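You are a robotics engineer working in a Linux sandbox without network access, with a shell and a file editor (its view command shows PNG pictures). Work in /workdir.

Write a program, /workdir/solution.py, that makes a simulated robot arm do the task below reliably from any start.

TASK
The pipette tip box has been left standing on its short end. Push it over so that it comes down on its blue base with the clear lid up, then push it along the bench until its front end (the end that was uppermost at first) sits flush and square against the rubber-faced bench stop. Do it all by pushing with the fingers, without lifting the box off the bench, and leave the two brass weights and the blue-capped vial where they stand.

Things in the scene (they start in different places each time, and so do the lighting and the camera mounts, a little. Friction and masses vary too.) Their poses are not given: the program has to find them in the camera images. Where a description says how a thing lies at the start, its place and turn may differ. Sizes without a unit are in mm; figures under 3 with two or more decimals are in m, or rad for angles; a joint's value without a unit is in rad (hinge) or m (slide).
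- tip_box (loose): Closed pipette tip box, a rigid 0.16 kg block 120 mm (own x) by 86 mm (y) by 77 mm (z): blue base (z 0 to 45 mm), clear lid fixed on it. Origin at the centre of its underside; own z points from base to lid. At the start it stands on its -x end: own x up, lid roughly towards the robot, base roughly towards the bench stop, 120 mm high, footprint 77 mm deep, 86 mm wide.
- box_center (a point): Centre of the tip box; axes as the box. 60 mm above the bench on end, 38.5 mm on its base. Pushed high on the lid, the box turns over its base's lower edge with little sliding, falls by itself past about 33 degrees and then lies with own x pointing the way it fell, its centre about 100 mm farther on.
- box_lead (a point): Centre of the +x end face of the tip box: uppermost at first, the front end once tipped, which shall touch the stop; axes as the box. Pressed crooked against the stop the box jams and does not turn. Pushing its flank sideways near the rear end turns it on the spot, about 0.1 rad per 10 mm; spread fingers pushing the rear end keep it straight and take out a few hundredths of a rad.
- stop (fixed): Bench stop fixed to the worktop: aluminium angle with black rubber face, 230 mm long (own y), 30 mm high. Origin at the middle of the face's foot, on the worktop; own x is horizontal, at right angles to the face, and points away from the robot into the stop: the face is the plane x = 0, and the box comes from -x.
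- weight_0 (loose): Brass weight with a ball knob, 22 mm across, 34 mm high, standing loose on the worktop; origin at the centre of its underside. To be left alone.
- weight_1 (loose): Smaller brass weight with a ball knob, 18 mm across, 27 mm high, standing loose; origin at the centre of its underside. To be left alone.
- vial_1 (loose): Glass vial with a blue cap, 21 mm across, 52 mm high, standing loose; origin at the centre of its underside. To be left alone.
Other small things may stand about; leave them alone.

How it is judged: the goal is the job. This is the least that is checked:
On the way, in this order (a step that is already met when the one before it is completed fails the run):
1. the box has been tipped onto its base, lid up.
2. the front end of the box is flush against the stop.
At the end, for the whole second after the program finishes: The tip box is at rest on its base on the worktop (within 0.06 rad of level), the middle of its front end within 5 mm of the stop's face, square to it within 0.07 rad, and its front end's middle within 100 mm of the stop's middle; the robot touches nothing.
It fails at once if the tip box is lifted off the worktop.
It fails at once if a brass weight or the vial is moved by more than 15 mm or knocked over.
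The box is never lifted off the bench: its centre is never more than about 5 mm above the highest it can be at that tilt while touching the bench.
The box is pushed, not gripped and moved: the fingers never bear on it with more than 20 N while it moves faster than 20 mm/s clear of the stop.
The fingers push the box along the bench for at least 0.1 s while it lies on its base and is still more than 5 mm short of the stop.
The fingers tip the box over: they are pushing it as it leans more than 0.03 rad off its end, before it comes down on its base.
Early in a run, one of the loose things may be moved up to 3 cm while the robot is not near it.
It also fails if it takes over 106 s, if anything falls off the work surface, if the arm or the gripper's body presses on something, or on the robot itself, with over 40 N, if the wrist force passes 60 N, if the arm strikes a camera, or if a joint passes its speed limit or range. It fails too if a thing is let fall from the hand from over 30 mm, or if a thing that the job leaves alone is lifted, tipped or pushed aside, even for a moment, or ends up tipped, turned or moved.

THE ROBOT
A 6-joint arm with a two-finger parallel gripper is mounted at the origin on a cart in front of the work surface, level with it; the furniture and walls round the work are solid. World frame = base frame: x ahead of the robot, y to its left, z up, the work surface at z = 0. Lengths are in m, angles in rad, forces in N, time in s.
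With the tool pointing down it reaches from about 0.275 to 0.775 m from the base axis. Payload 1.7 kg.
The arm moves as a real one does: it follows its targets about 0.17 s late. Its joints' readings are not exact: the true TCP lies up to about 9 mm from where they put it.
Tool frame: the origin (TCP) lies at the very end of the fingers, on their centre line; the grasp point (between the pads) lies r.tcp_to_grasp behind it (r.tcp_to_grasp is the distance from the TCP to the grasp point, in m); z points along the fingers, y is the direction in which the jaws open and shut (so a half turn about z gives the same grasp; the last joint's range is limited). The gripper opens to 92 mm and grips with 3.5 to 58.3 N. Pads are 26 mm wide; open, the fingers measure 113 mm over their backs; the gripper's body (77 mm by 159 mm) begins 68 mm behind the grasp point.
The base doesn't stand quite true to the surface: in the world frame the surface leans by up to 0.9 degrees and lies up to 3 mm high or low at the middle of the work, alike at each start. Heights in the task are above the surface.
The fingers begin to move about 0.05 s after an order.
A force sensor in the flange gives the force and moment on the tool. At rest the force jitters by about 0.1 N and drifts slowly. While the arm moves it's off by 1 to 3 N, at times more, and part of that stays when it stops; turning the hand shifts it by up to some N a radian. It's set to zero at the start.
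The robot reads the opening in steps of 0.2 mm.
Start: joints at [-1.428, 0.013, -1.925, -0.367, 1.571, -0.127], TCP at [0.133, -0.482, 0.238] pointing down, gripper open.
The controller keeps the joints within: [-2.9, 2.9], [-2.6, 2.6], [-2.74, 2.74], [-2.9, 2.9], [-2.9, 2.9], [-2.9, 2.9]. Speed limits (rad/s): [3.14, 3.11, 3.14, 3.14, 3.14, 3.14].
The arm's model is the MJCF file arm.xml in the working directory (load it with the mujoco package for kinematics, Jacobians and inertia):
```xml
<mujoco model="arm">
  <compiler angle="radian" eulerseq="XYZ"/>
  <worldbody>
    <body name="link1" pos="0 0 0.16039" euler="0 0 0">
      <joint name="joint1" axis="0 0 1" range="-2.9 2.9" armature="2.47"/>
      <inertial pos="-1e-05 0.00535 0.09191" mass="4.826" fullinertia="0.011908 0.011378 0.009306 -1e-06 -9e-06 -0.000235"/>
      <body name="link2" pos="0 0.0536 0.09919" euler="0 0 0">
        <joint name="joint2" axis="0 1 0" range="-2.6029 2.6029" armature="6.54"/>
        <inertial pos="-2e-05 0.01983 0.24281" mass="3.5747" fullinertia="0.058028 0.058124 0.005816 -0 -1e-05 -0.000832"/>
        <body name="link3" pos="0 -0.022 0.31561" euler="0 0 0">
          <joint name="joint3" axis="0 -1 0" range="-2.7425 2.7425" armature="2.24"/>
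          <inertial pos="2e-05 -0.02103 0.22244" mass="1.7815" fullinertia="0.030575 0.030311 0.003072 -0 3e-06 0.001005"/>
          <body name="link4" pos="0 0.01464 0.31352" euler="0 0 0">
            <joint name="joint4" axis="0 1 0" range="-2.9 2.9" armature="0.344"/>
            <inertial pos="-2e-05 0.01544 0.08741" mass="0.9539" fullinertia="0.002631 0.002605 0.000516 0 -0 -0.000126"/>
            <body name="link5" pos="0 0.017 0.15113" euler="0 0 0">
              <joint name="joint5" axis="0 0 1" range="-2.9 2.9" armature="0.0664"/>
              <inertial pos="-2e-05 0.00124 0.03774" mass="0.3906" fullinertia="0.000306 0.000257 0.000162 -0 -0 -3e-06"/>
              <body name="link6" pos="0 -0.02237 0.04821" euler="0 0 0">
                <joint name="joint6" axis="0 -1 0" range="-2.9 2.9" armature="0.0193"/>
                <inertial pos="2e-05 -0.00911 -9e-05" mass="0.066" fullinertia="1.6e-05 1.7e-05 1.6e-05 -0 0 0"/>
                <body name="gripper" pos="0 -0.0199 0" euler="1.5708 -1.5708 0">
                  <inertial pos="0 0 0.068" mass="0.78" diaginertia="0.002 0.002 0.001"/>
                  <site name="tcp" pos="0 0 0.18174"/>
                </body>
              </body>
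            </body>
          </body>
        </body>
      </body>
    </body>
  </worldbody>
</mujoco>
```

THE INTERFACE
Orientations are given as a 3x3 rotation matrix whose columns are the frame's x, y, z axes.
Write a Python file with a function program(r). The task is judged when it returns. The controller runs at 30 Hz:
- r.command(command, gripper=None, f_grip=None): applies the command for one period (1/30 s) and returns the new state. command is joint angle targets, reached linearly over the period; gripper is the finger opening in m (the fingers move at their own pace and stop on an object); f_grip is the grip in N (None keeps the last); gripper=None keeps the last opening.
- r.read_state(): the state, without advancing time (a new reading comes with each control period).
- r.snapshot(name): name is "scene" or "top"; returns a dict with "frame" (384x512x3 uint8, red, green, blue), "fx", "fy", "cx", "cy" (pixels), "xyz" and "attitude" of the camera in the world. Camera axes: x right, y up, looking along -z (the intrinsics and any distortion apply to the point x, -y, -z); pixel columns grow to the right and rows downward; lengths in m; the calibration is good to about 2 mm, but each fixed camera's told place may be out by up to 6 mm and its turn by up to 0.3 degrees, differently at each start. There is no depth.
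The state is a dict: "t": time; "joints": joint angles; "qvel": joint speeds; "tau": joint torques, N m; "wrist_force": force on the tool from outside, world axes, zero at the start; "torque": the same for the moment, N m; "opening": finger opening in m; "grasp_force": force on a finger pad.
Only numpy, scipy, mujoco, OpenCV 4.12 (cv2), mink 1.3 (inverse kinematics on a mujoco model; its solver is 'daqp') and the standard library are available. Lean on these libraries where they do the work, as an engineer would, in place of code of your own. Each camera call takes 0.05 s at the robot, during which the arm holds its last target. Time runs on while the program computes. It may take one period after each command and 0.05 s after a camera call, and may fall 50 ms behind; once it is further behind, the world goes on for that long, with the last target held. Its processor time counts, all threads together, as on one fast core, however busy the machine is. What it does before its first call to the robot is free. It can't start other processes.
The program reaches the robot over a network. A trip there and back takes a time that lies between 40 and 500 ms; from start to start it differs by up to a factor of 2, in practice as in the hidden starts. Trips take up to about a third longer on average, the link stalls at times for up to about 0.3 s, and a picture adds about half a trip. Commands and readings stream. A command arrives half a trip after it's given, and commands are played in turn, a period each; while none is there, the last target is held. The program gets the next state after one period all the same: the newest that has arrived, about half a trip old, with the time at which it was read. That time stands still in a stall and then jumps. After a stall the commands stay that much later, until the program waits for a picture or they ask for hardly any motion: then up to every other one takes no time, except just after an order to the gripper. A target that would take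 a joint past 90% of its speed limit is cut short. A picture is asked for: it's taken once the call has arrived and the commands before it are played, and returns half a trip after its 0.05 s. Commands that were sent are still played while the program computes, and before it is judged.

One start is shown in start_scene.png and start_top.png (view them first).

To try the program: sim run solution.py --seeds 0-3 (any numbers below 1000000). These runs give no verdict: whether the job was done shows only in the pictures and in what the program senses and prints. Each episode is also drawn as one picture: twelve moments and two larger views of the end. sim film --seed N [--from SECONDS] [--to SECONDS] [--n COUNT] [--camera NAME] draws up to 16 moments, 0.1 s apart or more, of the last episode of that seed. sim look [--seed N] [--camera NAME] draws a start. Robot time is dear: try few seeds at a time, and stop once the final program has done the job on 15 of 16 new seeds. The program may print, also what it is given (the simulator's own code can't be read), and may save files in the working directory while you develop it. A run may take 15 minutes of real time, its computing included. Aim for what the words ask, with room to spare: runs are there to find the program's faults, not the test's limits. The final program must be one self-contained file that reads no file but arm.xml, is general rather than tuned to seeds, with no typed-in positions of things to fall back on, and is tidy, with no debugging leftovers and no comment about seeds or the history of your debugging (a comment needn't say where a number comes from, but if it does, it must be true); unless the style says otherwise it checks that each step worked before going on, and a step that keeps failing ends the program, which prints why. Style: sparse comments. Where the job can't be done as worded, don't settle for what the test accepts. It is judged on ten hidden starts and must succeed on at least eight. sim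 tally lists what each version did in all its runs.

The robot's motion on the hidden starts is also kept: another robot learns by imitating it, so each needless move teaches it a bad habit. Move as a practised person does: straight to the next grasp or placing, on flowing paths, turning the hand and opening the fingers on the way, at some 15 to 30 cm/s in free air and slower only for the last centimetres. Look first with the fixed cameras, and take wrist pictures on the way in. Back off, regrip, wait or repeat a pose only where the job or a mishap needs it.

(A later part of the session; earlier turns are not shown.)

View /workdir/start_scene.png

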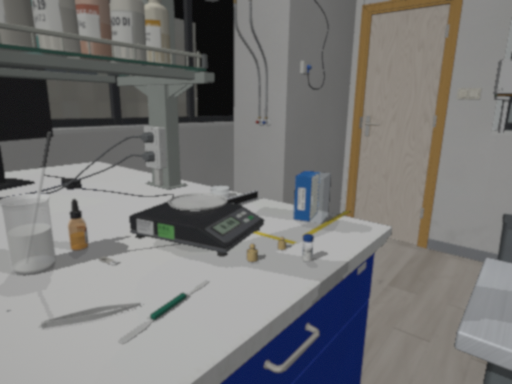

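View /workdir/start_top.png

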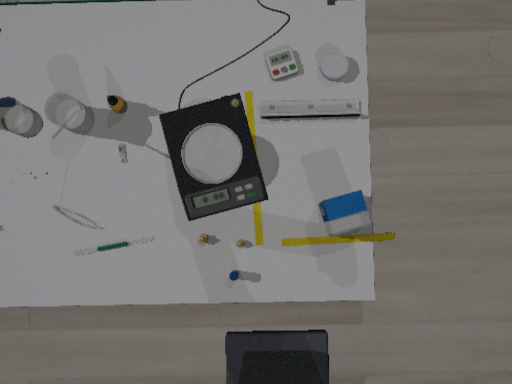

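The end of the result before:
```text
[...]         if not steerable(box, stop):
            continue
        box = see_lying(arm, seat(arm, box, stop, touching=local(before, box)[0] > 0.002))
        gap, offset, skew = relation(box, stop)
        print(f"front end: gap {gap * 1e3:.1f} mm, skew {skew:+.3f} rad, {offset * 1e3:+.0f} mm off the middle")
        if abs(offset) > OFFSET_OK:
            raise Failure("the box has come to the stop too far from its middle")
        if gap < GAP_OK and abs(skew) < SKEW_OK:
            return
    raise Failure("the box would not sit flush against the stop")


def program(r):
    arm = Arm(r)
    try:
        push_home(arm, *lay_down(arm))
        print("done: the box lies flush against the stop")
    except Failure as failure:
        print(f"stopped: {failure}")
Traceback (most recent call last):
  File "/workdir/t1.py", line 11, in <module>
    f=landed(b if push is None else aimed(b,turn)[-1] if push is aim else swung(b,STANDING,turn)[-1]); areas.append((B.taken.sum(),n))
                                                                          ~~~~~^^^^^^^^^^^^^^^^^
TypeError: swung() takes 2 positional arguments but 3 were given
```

```bash
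cd /workdir; (cat solution.py dbg.py; echo "def plan_fall(b,x): return None,0.0") > devA.py
(cat solution.py dbg.py; cat <<'E'
_ss=see_standing; _n=[]
def see_standing(arm,settle=0.0):
    v,b=_ss(arm,settle); _n.append(b)
    return (v,_n[0]) if len(_n)==2 else (v,b)
E
) > devB.py
sim run devA.py --seeds 156 > oA.txt & for s in 1 5 200; do sim run devB.py --seeds $s > oB$s.txt & done; wait; cat oA.txt oB*.txt
```

```text
seed 156: ran (17.34 s, 0.15 s of it while the program computed)
  peaks (forces smoothed over 0.04 s; joint_speed as a share of its limit): {'wrist_N': 11.3, 'joint_speed': 0.29}
  printed:
       stand t=0.1 [ 0.5293 -0.0817  0.2079] rel  hand [-0.4701 -0.3096 -1.5089]
       stand t=4.7 [ 0.5479 -0.0786  0.204 ] rel [0.0323 0.0472 0.3078] hand [-0.1134  0.0005  0.0039]
       lying t=7.8 [ 0.6451 -0.0581  0.2048] rel [0.0316 0.0479 0.3086] hand [-0.0939 -0.0003 -0.0008]
    swinging the box by -0.31 rad
       lying t=11.5 [ 0.6441 -0.0469 -0.0043] rel [0.0313 0.0466 0.0995] hand [-0.0923  0.0143 -0.0995]
       lying t=12.9 [ 0.6511 -0.0466 -0.0427] rel [0.0241 0.0454 0.0611] hand [-0.0698  0.0008  0.003 ]
       seat felt True left of creep 0.9 mm
       lying t=16.0 [ 0.676  -0.046  -0.1002] rel [-0.0007  0.0451  0.0036] hand [-0.1144  0.0009 -0.0007]
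    front end: gap -0.7 mm, skew +0.004 rad, +45 mm off the middle
    done: the box lies flush against the stop
    data/r1799214723051896.pkl
seed 156 drawn, picture: /workdir/pics/film_75_156.png
1 run
seed 1: ran (15.58 s, 0.15 s of it while the program computed)
  peaks (forces smoothed over 0.04 s; joint_speed as a share of its limit): {'wrist_N': 15.78, 'joint_speed': 0.33}
  printed:
       stand t=0.2 [ 0.484  -0.1213 -0.1674] rel  hand [-0.2858 -0.4137 -1.1336]
       stand t=4.5 [ 0.507  -0.1315 -0.1637] rel [ 0.1013 -0.0627 -0.2694] hand [-0.1188  0.0067 -0.0038]
       lying t=7.6 [ 0.6047 -0.1475 -0.1639] rel [ 0.1008 -0.0627 -0.2696] hand [-0.1178  0.0061 -0.0036]
       lying t=10.8 [ 0.6762 -0.1535  0.1034] rel [ 0.0281 -0.0603 -0.0023] hand [-0.0648 -0.0041  0.0023]
       seat felt True left of creep 0.3 mm
       lying t=14.2 [ 0.705  -0.1502  0.1091] rel [-0.0008 -0.0598  0.0033] hand [-0.109  -0.0042 -0.0011]
    front end: gap -0.8 mm, skew +0.003 rad, -60 mm off the middle
    done: the box lies flush against the stop
    data/r1799214720969176.pkl
seed 1 drawn, picture: /workdir/pics/film_74_1.png
1 run
seed 200: ran (15.12 s, 0.15 s of it while the program computed)
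  peaks (forces smoothed over 0.04 s; joint_speed as a share of its limit): {'wrist_N': 13.04, 'joint_speed': 0.32}
  printed:
       stand t=0.2 [ 0.496  -0.1287 -0.0737] rel  hand [-0.3358 -0.3787 -1.2273]
       stand t=4.5 [ 0.4934 -0.1021 -0.0737] rel [ 0.1039 -0.0338  0.0041] hand [-0.09   -0.0263  0.    ]
       lying t=7.6 [ 0.5925 -0.1083 -0.0691] rel [ 0.1031 -0.0324  0.0087] hand [-0.0894 -0.027  -0.0046]
       lying t=10.6 [ 0.6672 -0.1131 -0.0763] rel [ 0.0283 -0.0318  0.0015] hand [-0.0647 -0.0002 -0.0015]
       seat felt True left of creep 1.0 mm
       lying t=13.8 [ 0.6956 -0.1153 -0.0761] rel [-0.0002 -0.0318  0.0017] hand [-0.1089  0.0001 -0.0033]
    front end: gap -0.2 mm, skew +0.002 rad, -32 mm off the middle
    done: the box lies flush against the stop
    data/r1799214721430008.pkl
seed 200 drawn, picture: /workdir/pics/film_72_200.png
1 run
seed 5: ran (16.73 s, 0.15 s of it while the program computed)
  peaks (forces smoothed over 0.04 s; joint_speed as a share of its limit): {'wrist_N': 12.49, 'joint_speed': 0.33}
  printed:
       stand t=0.2 [ 0.4412 -0.0494 -0.0728] rel  hand [-0.2757 -0.4535 -1.2282]
       stand t=4.7 [ 0.415  -0.0372 -0.0774] rel [ 0.1909  0.0265 -0.021 ] hand [-0.0674 -0.0105  0.0046]
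       lying t=7.8 [ 0.5147 -0.0447 -0.0762] rel [ 0.1894  0.0267 -0.0198] hand [-0.0674 -0.0102  0.0034]
       lying t=11.9 [ 0.6773 -0.0567 -0.0628] rel [ 0.0264  0.0247 -0.0064] hand [-0.0666 -0.0001  0.0064]
       seat felt True left of creep 0.0 mm
       lying t=15.4 [ 0.7047 -0.0587 -0.0525] rel [-0.001   0.0249  0.0039] hand [-0.1107  0.0002  0.0025]
    front end: gap -1.0 mm, skew +0.004 rad, +25 mm off the middle
    done: the box lies flush against the stop
    data/r1799214722219214.pkl
seed 5 drawn, picture: /workdir/pics/film_73_5.png
1 run
```

```bash
cd /workdir; sim run solution.py --seeds 5000-5007 | grep -v "printed:"
```

```bash
cd /workdir; sim run solution.py --seeds 5008-5015 | grep -v "printed:"
```

```text
seed 5000: ran (14.53 s, 0.13 s of it while the program computed)
  peaks (forces smoothed over 0.04 s; joint_speed as a share of its limit): {'wrist_N': 14.42, 'joint_speed': 0.33}
    front end: gap -0.5 mm, skew +0.005 rad, -43 mm off the middle
    done: the box lies flush against the stop
seed 5001: ran (14.93 s, 0.13 s of it while the program computed)
  peaks (forces smoothed over 0.04 s; joint_speed as a share of its limit): {'wrist_N': 11.73, 'joint_speed': 0.32}
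    front end: gap -0.6 mm, skew +0.001 rad, +24 mm off the middle
    done: the box lies flush against the stop
seed 5002: ran (15.36 s, 0.13 s of it while the program computed)
  peaks (forces smoothed over 0.04 s; joint_speed as a share of its limit): {'wrist_N': 11.65, 'joint_speed': 0.32}
    front end: gap 0.1 mm, skew -0.004 rad, -60 mm off the middle
    done: the box lies flush against the stop
seed 5003: ran (16.07 s, 0.14 s of it while the program computed)
  peaks (forces smoothed over 0.04 s; joint_speed as a share of its limit): {'wrist_N': 17.08, 'joint_speed': 0.31}
    front end: gap -0.1 mm, skew -0.004 rad, +44 mm off the middle
    done: the box lies flush against the stop
seed 5004: ran (15.29 s, 0.11 s of it while the program computed)
  peaks (forces smoothed over 0.04 s; joint_speed as a share of its limit): {'wrist_N': 13.03, 'joint_speed': 0.32}
    front end: gap -0.5 mm, skew -0.001 rad, +2 mm off the middle
    done: the box lies flush against the stop
seed 5005: ran (14.62 s, 0.12 s of it while the program computed)
  peaks (forces smoothed over 0.04 s; joint_speed as a share of its limit): {'wrist_N': 13.53, 'joint_speed': 0.33}
    front end: gap -0.6 mm, skew -0.002 rad, -8 mm off the middle
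    done: the box lies flush against the stop
seed 5006: ran (16.1 s, 0.11 s of it while the program computed)
  peaks (forces smoothed over 0.04 s; joint_speed as a share of its limit): {'wrist_N': 15.8, 'joint_speed': 0.31}
    front end: gap -0.6 mm, skew -0.003 rad, -24 mm off the middle
    done: the box lies flush against the stop
seed 5007: ran (15.89 s, 0.13 s of it while the program computed)
  peaks (forces smoothed over 0.04 s; joint_speed as a share of its limit): {'wrist_N': 18.54, 'joint_speed': 0.25}
    front end: gap -0.3 mm, skew +0.005 rad, +47 mm off the middle
    done: the box lies flush against the stop
seed 5000 drawn, picture: /workdir/pics/film_83_5000.png
seed 5001 drawn, picture: /workdir/pics/film_83_5001.png
seed 5002 drawn, picture: /workdir/pics/film_83_5002.png
seed 5003 drawn, picture: /workdir/pics/film_83_5003.png
seed 5004 drawn, picture: /workdir/pics/film_83_5004.png
seed 5005 drawn, picture: /workdir/pics/film_83_5005.png
seed 5006 drawn, picture: /workdir/pics/film_83_5006.png
seed 5007 drawn, picture: /workdir/pics/film_83_5007.png
8 run
```

```text
seed 5008: ran (15.63 s, 0.13 s of it while the program computed)
  peaks (forces smoothed over 0.04 s; joint_speed as a share of its limit): {'wrist_N': 16.14, 'joint_speed': 0.33}
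    front end: gap -0.1 mm, skew -0.000 rad, +19 mm off the middle
    done: the box lies flush against the stop
seed 5009: ran (14.88 s, 0.12 s of it while the program computed)
  peaks (forces smoothed over 0.04 s; joint_speed as a share of its limit): {'wrist_N': 14.77, 'joint_speed': 0.28}
    front end: gap 0.0 mm, skew -0.005 rad, +32 mm off the middle
    done: the box lies flush against the stop
seed 5010: ran (18.02 s, 0.26 s of it while the program computed)
  peaks (forces smoothed over 0.04 s; joint_speed as a share of its limit): {'wrist_N': 16.26, 'joint_speed': 0.52}
    turning the standing box by +0.40 rad so that it falls clear
    front end: gap -0.9 mm, skew -0.000 rad, -57 mm off the middle
    done: the box lies flush against the stop
seed 5011: ran (15.2 s, 0.13 s of it while the program computed)
  peaks (forces smoothed over 0.04 s; joint_speed as a share of its limit): {'wrist_N': 16.81, 'joint_speed': 0.3}
    front end: gap 0.4 mm, skew -0.001 rad, +7 mm off the middle
    done: the box lies flush against the stop
seed 5012: ran (17.71 s, 0.23 s of it while the program computed)
  peaks (forces smoothed over 0.04 s; joint_speed as a share of its limit): {'wrist_N': 15.66, 'joint_speed': 0.49}
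    turning the standing box by +0.24 rad so that it falls clear
    front end: gap -1.1 mm, skew -0.000 rad, -38 mm off the middle
    done: the box lies flush against the stop
seed 5013: ran (15.32 s, 0.12 s of it while the program computed)
  peaks (forces smoothed over 0.04 s; joint_speed as a share of its limit): {'wrist_N': 14.32, 'joint_speed': 0.34}
    front end: gap -0.4 mm, skew +0.002 rad, -7 mm off the middle
    done: the box lies flush against the stop
seed 5014: ran (15.54 s, 0.11 s of it while the program computed)
  peaks (forces smoothed over 0.04 s; joint_speed as a share of its limit): {'wrist_N': 16.5, 'joint_speed': 0.34}
    front end: gap 0.0 mm, skew +0.002 rad, +30 mm off the middle
    done: the box lies flush against the stop
seed 5015: ran (15.37 s, 0.13 s of it while the program computed)
  peaks (forces smoothed over 0.04 s; joint_speed as a share of its limit): {'wrist_N': 16.58, 'joint_speed': 0.32}
    front end: gap 0.1 mm, skew -0.003 rad, +29 mm off the middle
    done: the box lies flush against the stop
seed 5008 drawn, picture: /workdir/pics/film_91_5008.png
seed 5009 drawn, picture: /workdir/pics/film_91_5009.png
seed 5010 drawn, picture: /workdir/pics/film_91_5010.png
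seed 5011 drawn, picture: /workdir/pics/film_91_5011.png
seed 5012 drawn, picture: /workdir/pics/film_91_5012.png
seed 5013 drawn, picture: /workdir/pics/film_91_5013.png
seed 5014 drawn, picture: /workdir/pics/film_91_5014.png
seed 5015 drawn, picture: /workdir/pics/film_91_5015.png
8 run
```

```bash
cd /workdir; python3 - <<'E'
import cv2,glob,numpy as np,subprocess
ims=[]
for s in range(5000,5016):
    im=cv2.imread(glob.glob(f'pics/film_*_{s}.png')[0])
    a=cv2.resize(im[745:1025,200:460],None,fx=1.7,fy=1.7,interpolation=cv2.INTER_CUBIC); cv2.putText(a,str(s),(4,20),0,.7,(0,0,255),2); ims.append(a)
    p=subprocess.run(f'sim film --seed {s} --from 0 --to 14.4 --n 2 --camera scene',shell=True,capture_output=True,text=True).stdout.split()[1]
    f=cv2.imread(p); 
    if s==5000: print(f.shape)
    cv2.imwrite(f'data/f{s}.png',f)
cv2.imwrite('m.png',np.vstack([np.hstack(ims[i:i+4]) for i in range(0,16,4)]))
o=[]
for s in range(5000,5016):
    f=cv2.imread(f'data/f{s}.png'); w=int(f.shape[0]*4/3); k=w/512
    a,b=[cv2.resize(f[int(190*k):int(300*k),x+int(200*k):x+int(360*k)],(320,220),interpolation=cv2.INTER_CUBIC) for x in (0,w)]
    o.append(np.hstack([a,cv2.absdiff(a,b)*2]))
cv2.imwrite('m0.png',np.vstack([np.hstack((o+o)[i:i+3]) for i in range(0,18,3)]))
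E
sim tally | tail -8
```

View /workdir/m.png

View /workdir/m0.png

```text
(450, 1200, 3)
version 6, watch.py: 6 runs, on seeds 0-5; peak wrist force 0 N, highest fall 0 mm, largest shift of a thing to be left alone 0 mm
version 7, watch.py: 8 runs, on seeds 0-7; peak wrist force 1 N, highest fall 0 mm, largest shift of a thing to be left alone 0 mm
version 8, dev.py: 6 runs, on seeds 0-1,100,111,156,175; peak wrist force 15 N, highest fall 12 mm, largest shift of a thing to be left alone 0 mm
version 9, dev.py: 4 runs, on seeds 100,146,156,173; peak wrist force 19 N, highest fall 11 mm, largest shift of a thing to be left alone 0 mm
version 10, dev.py: 6 runs, on seeds 5,100,200-203; peak wrist force 20 N, highest fall 12 mm, largest shift of a thing to be left alone 0 mm
version 11, devB.py: 3 runs, on seeds 1,5,200; peak wrist force 16 N, highest fall 9 mm, largest shift of a thing to be left alone 0 mm
version 12, devA.py: 1 runs, on seeds 156; peak wrist force 11 N, highest fall 10 mm, largest shift of a thing to be left alone 0 mm
version 13, solution.py as it stands: 16 runs, on seeds 5000-5015; peak wrist force 18 N, highest fall 12 mm, largest shift of a thing to be left alone 0 mm
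```

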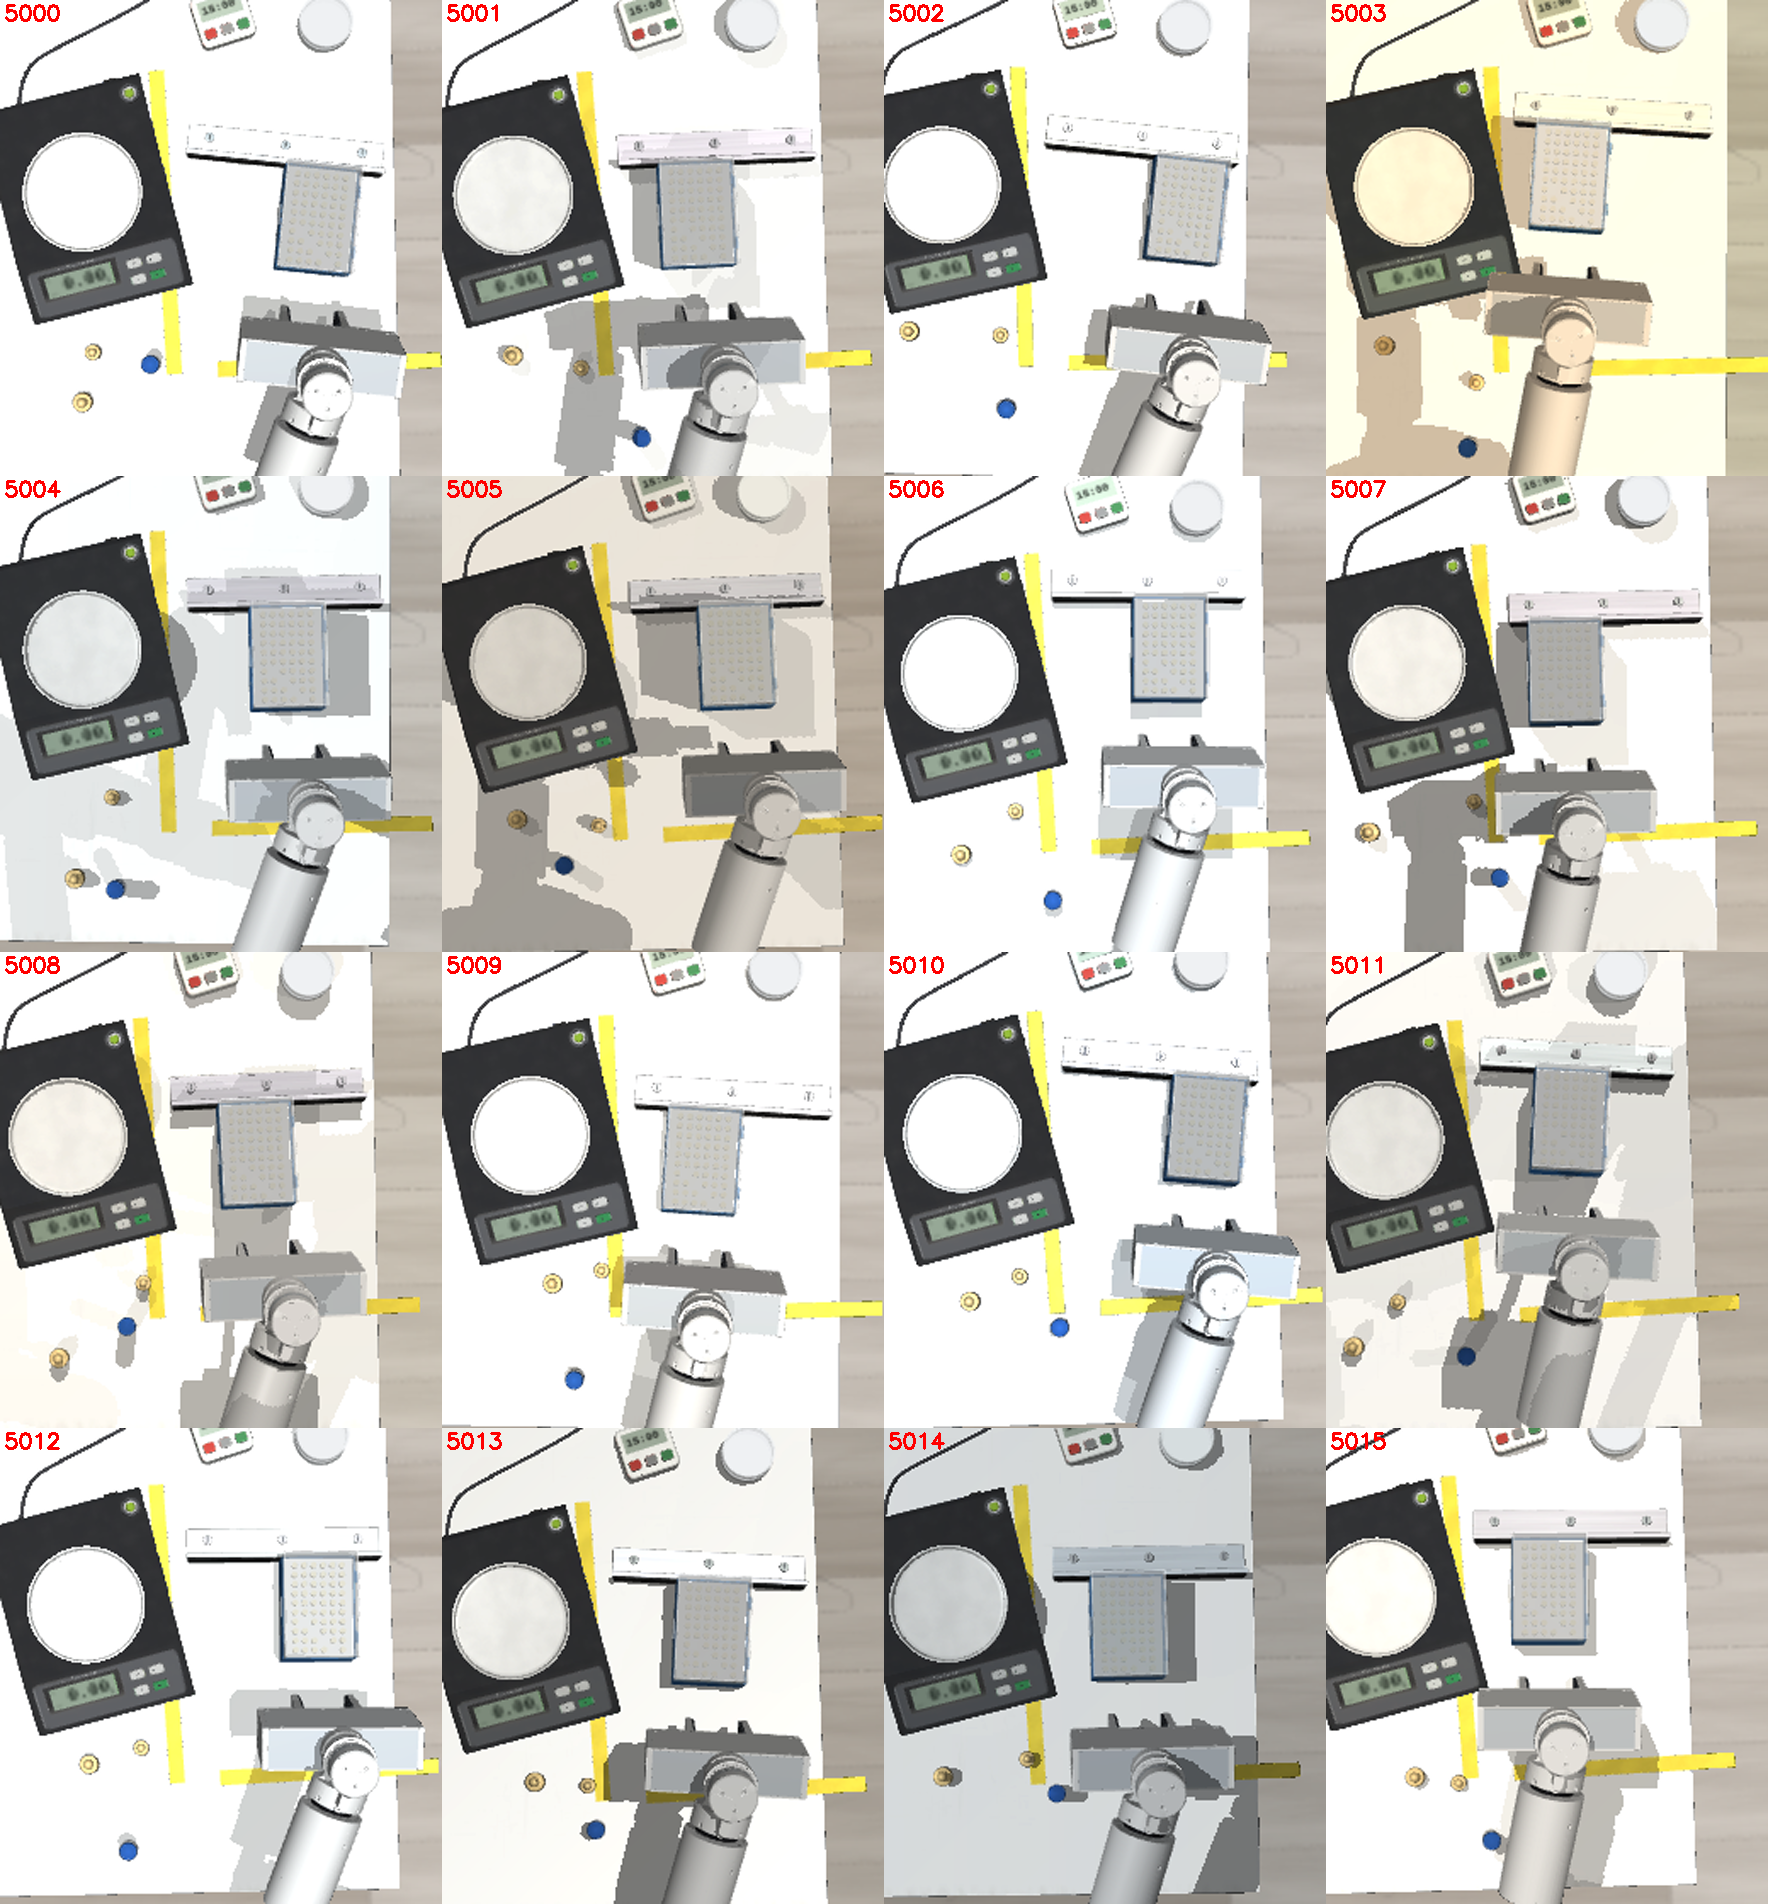

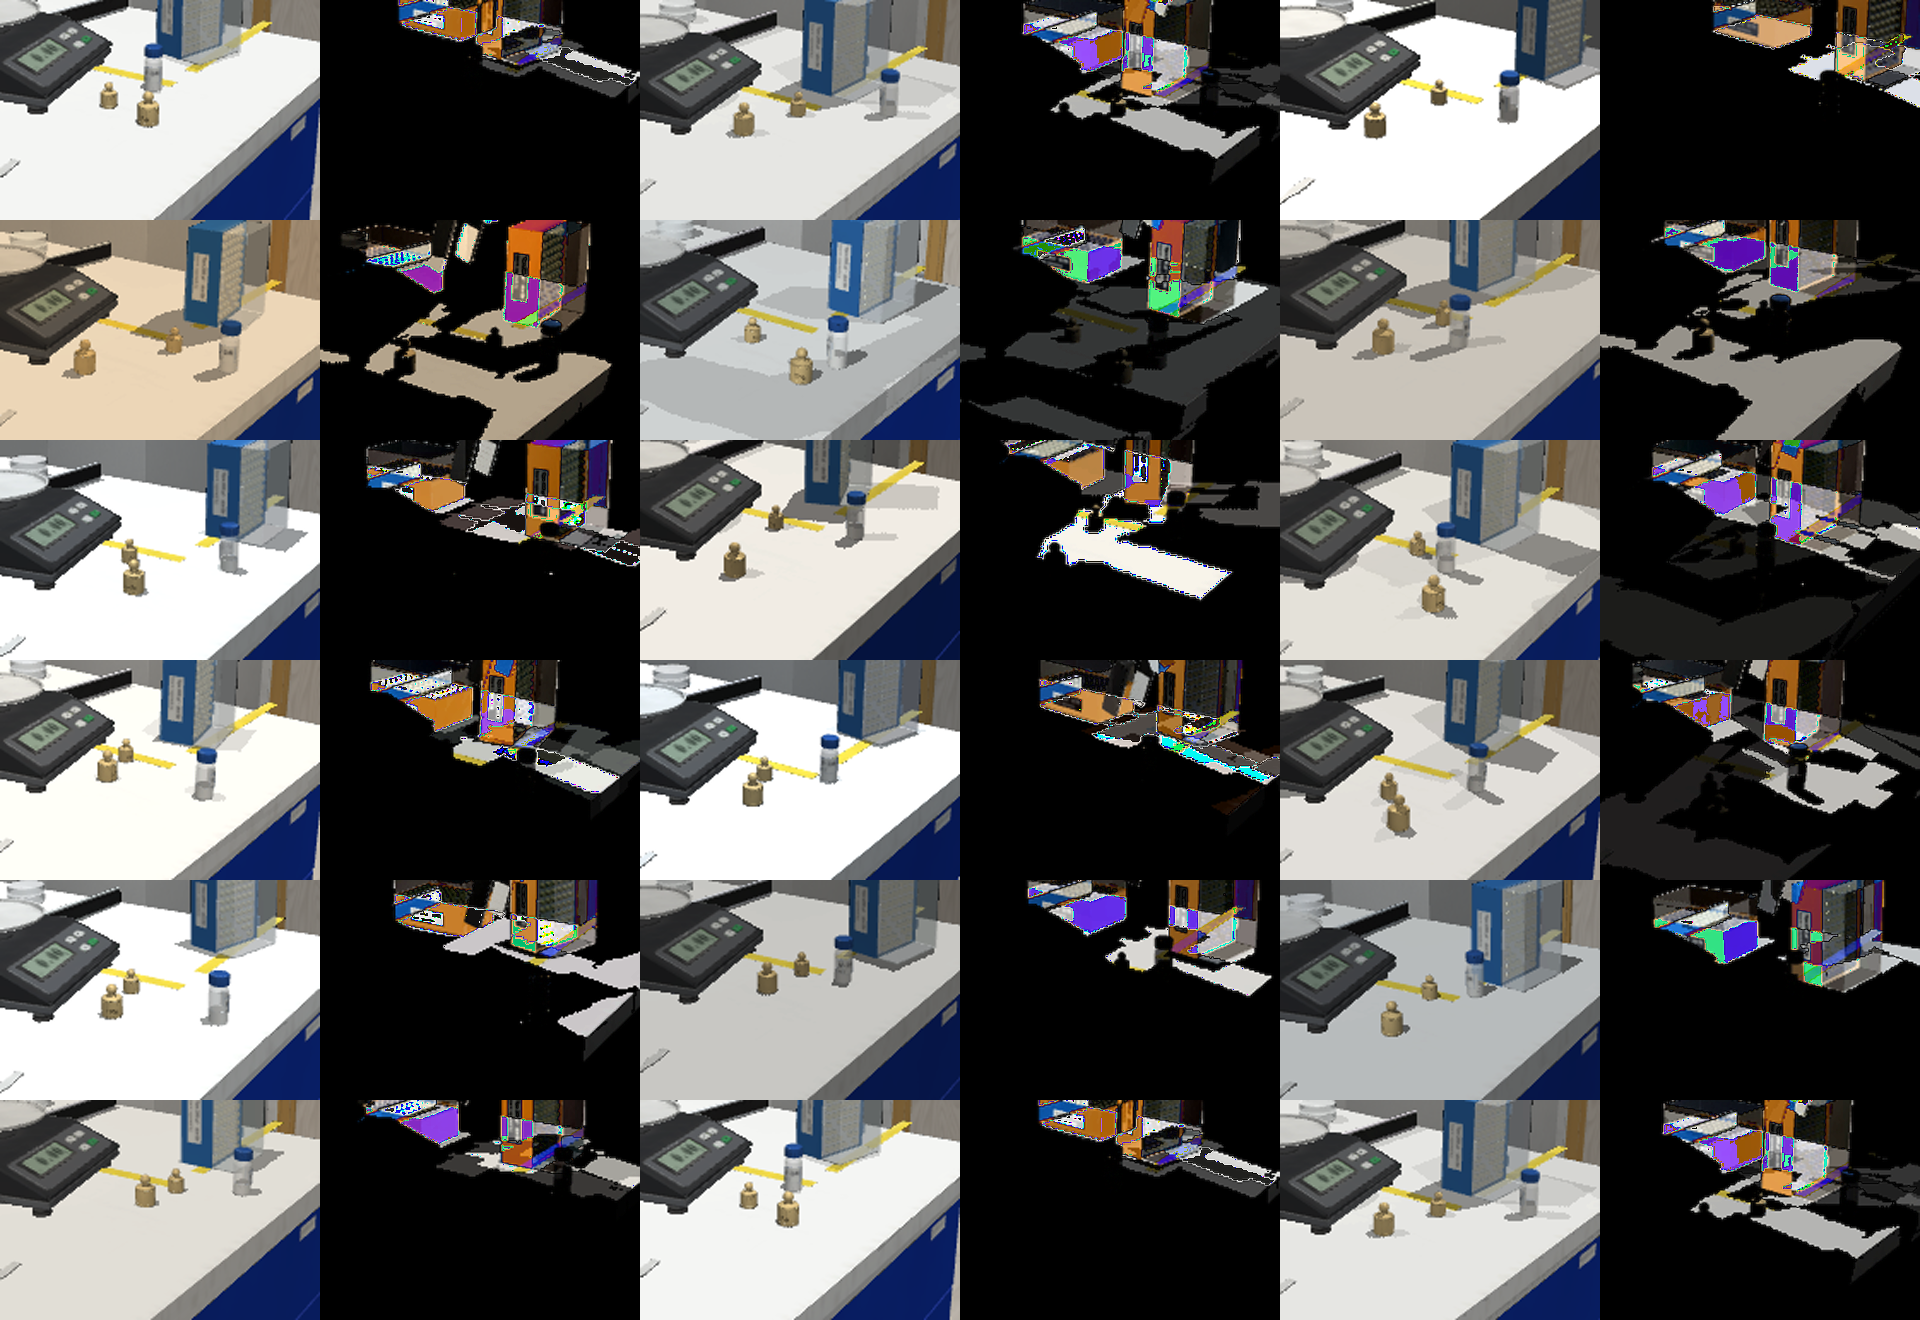

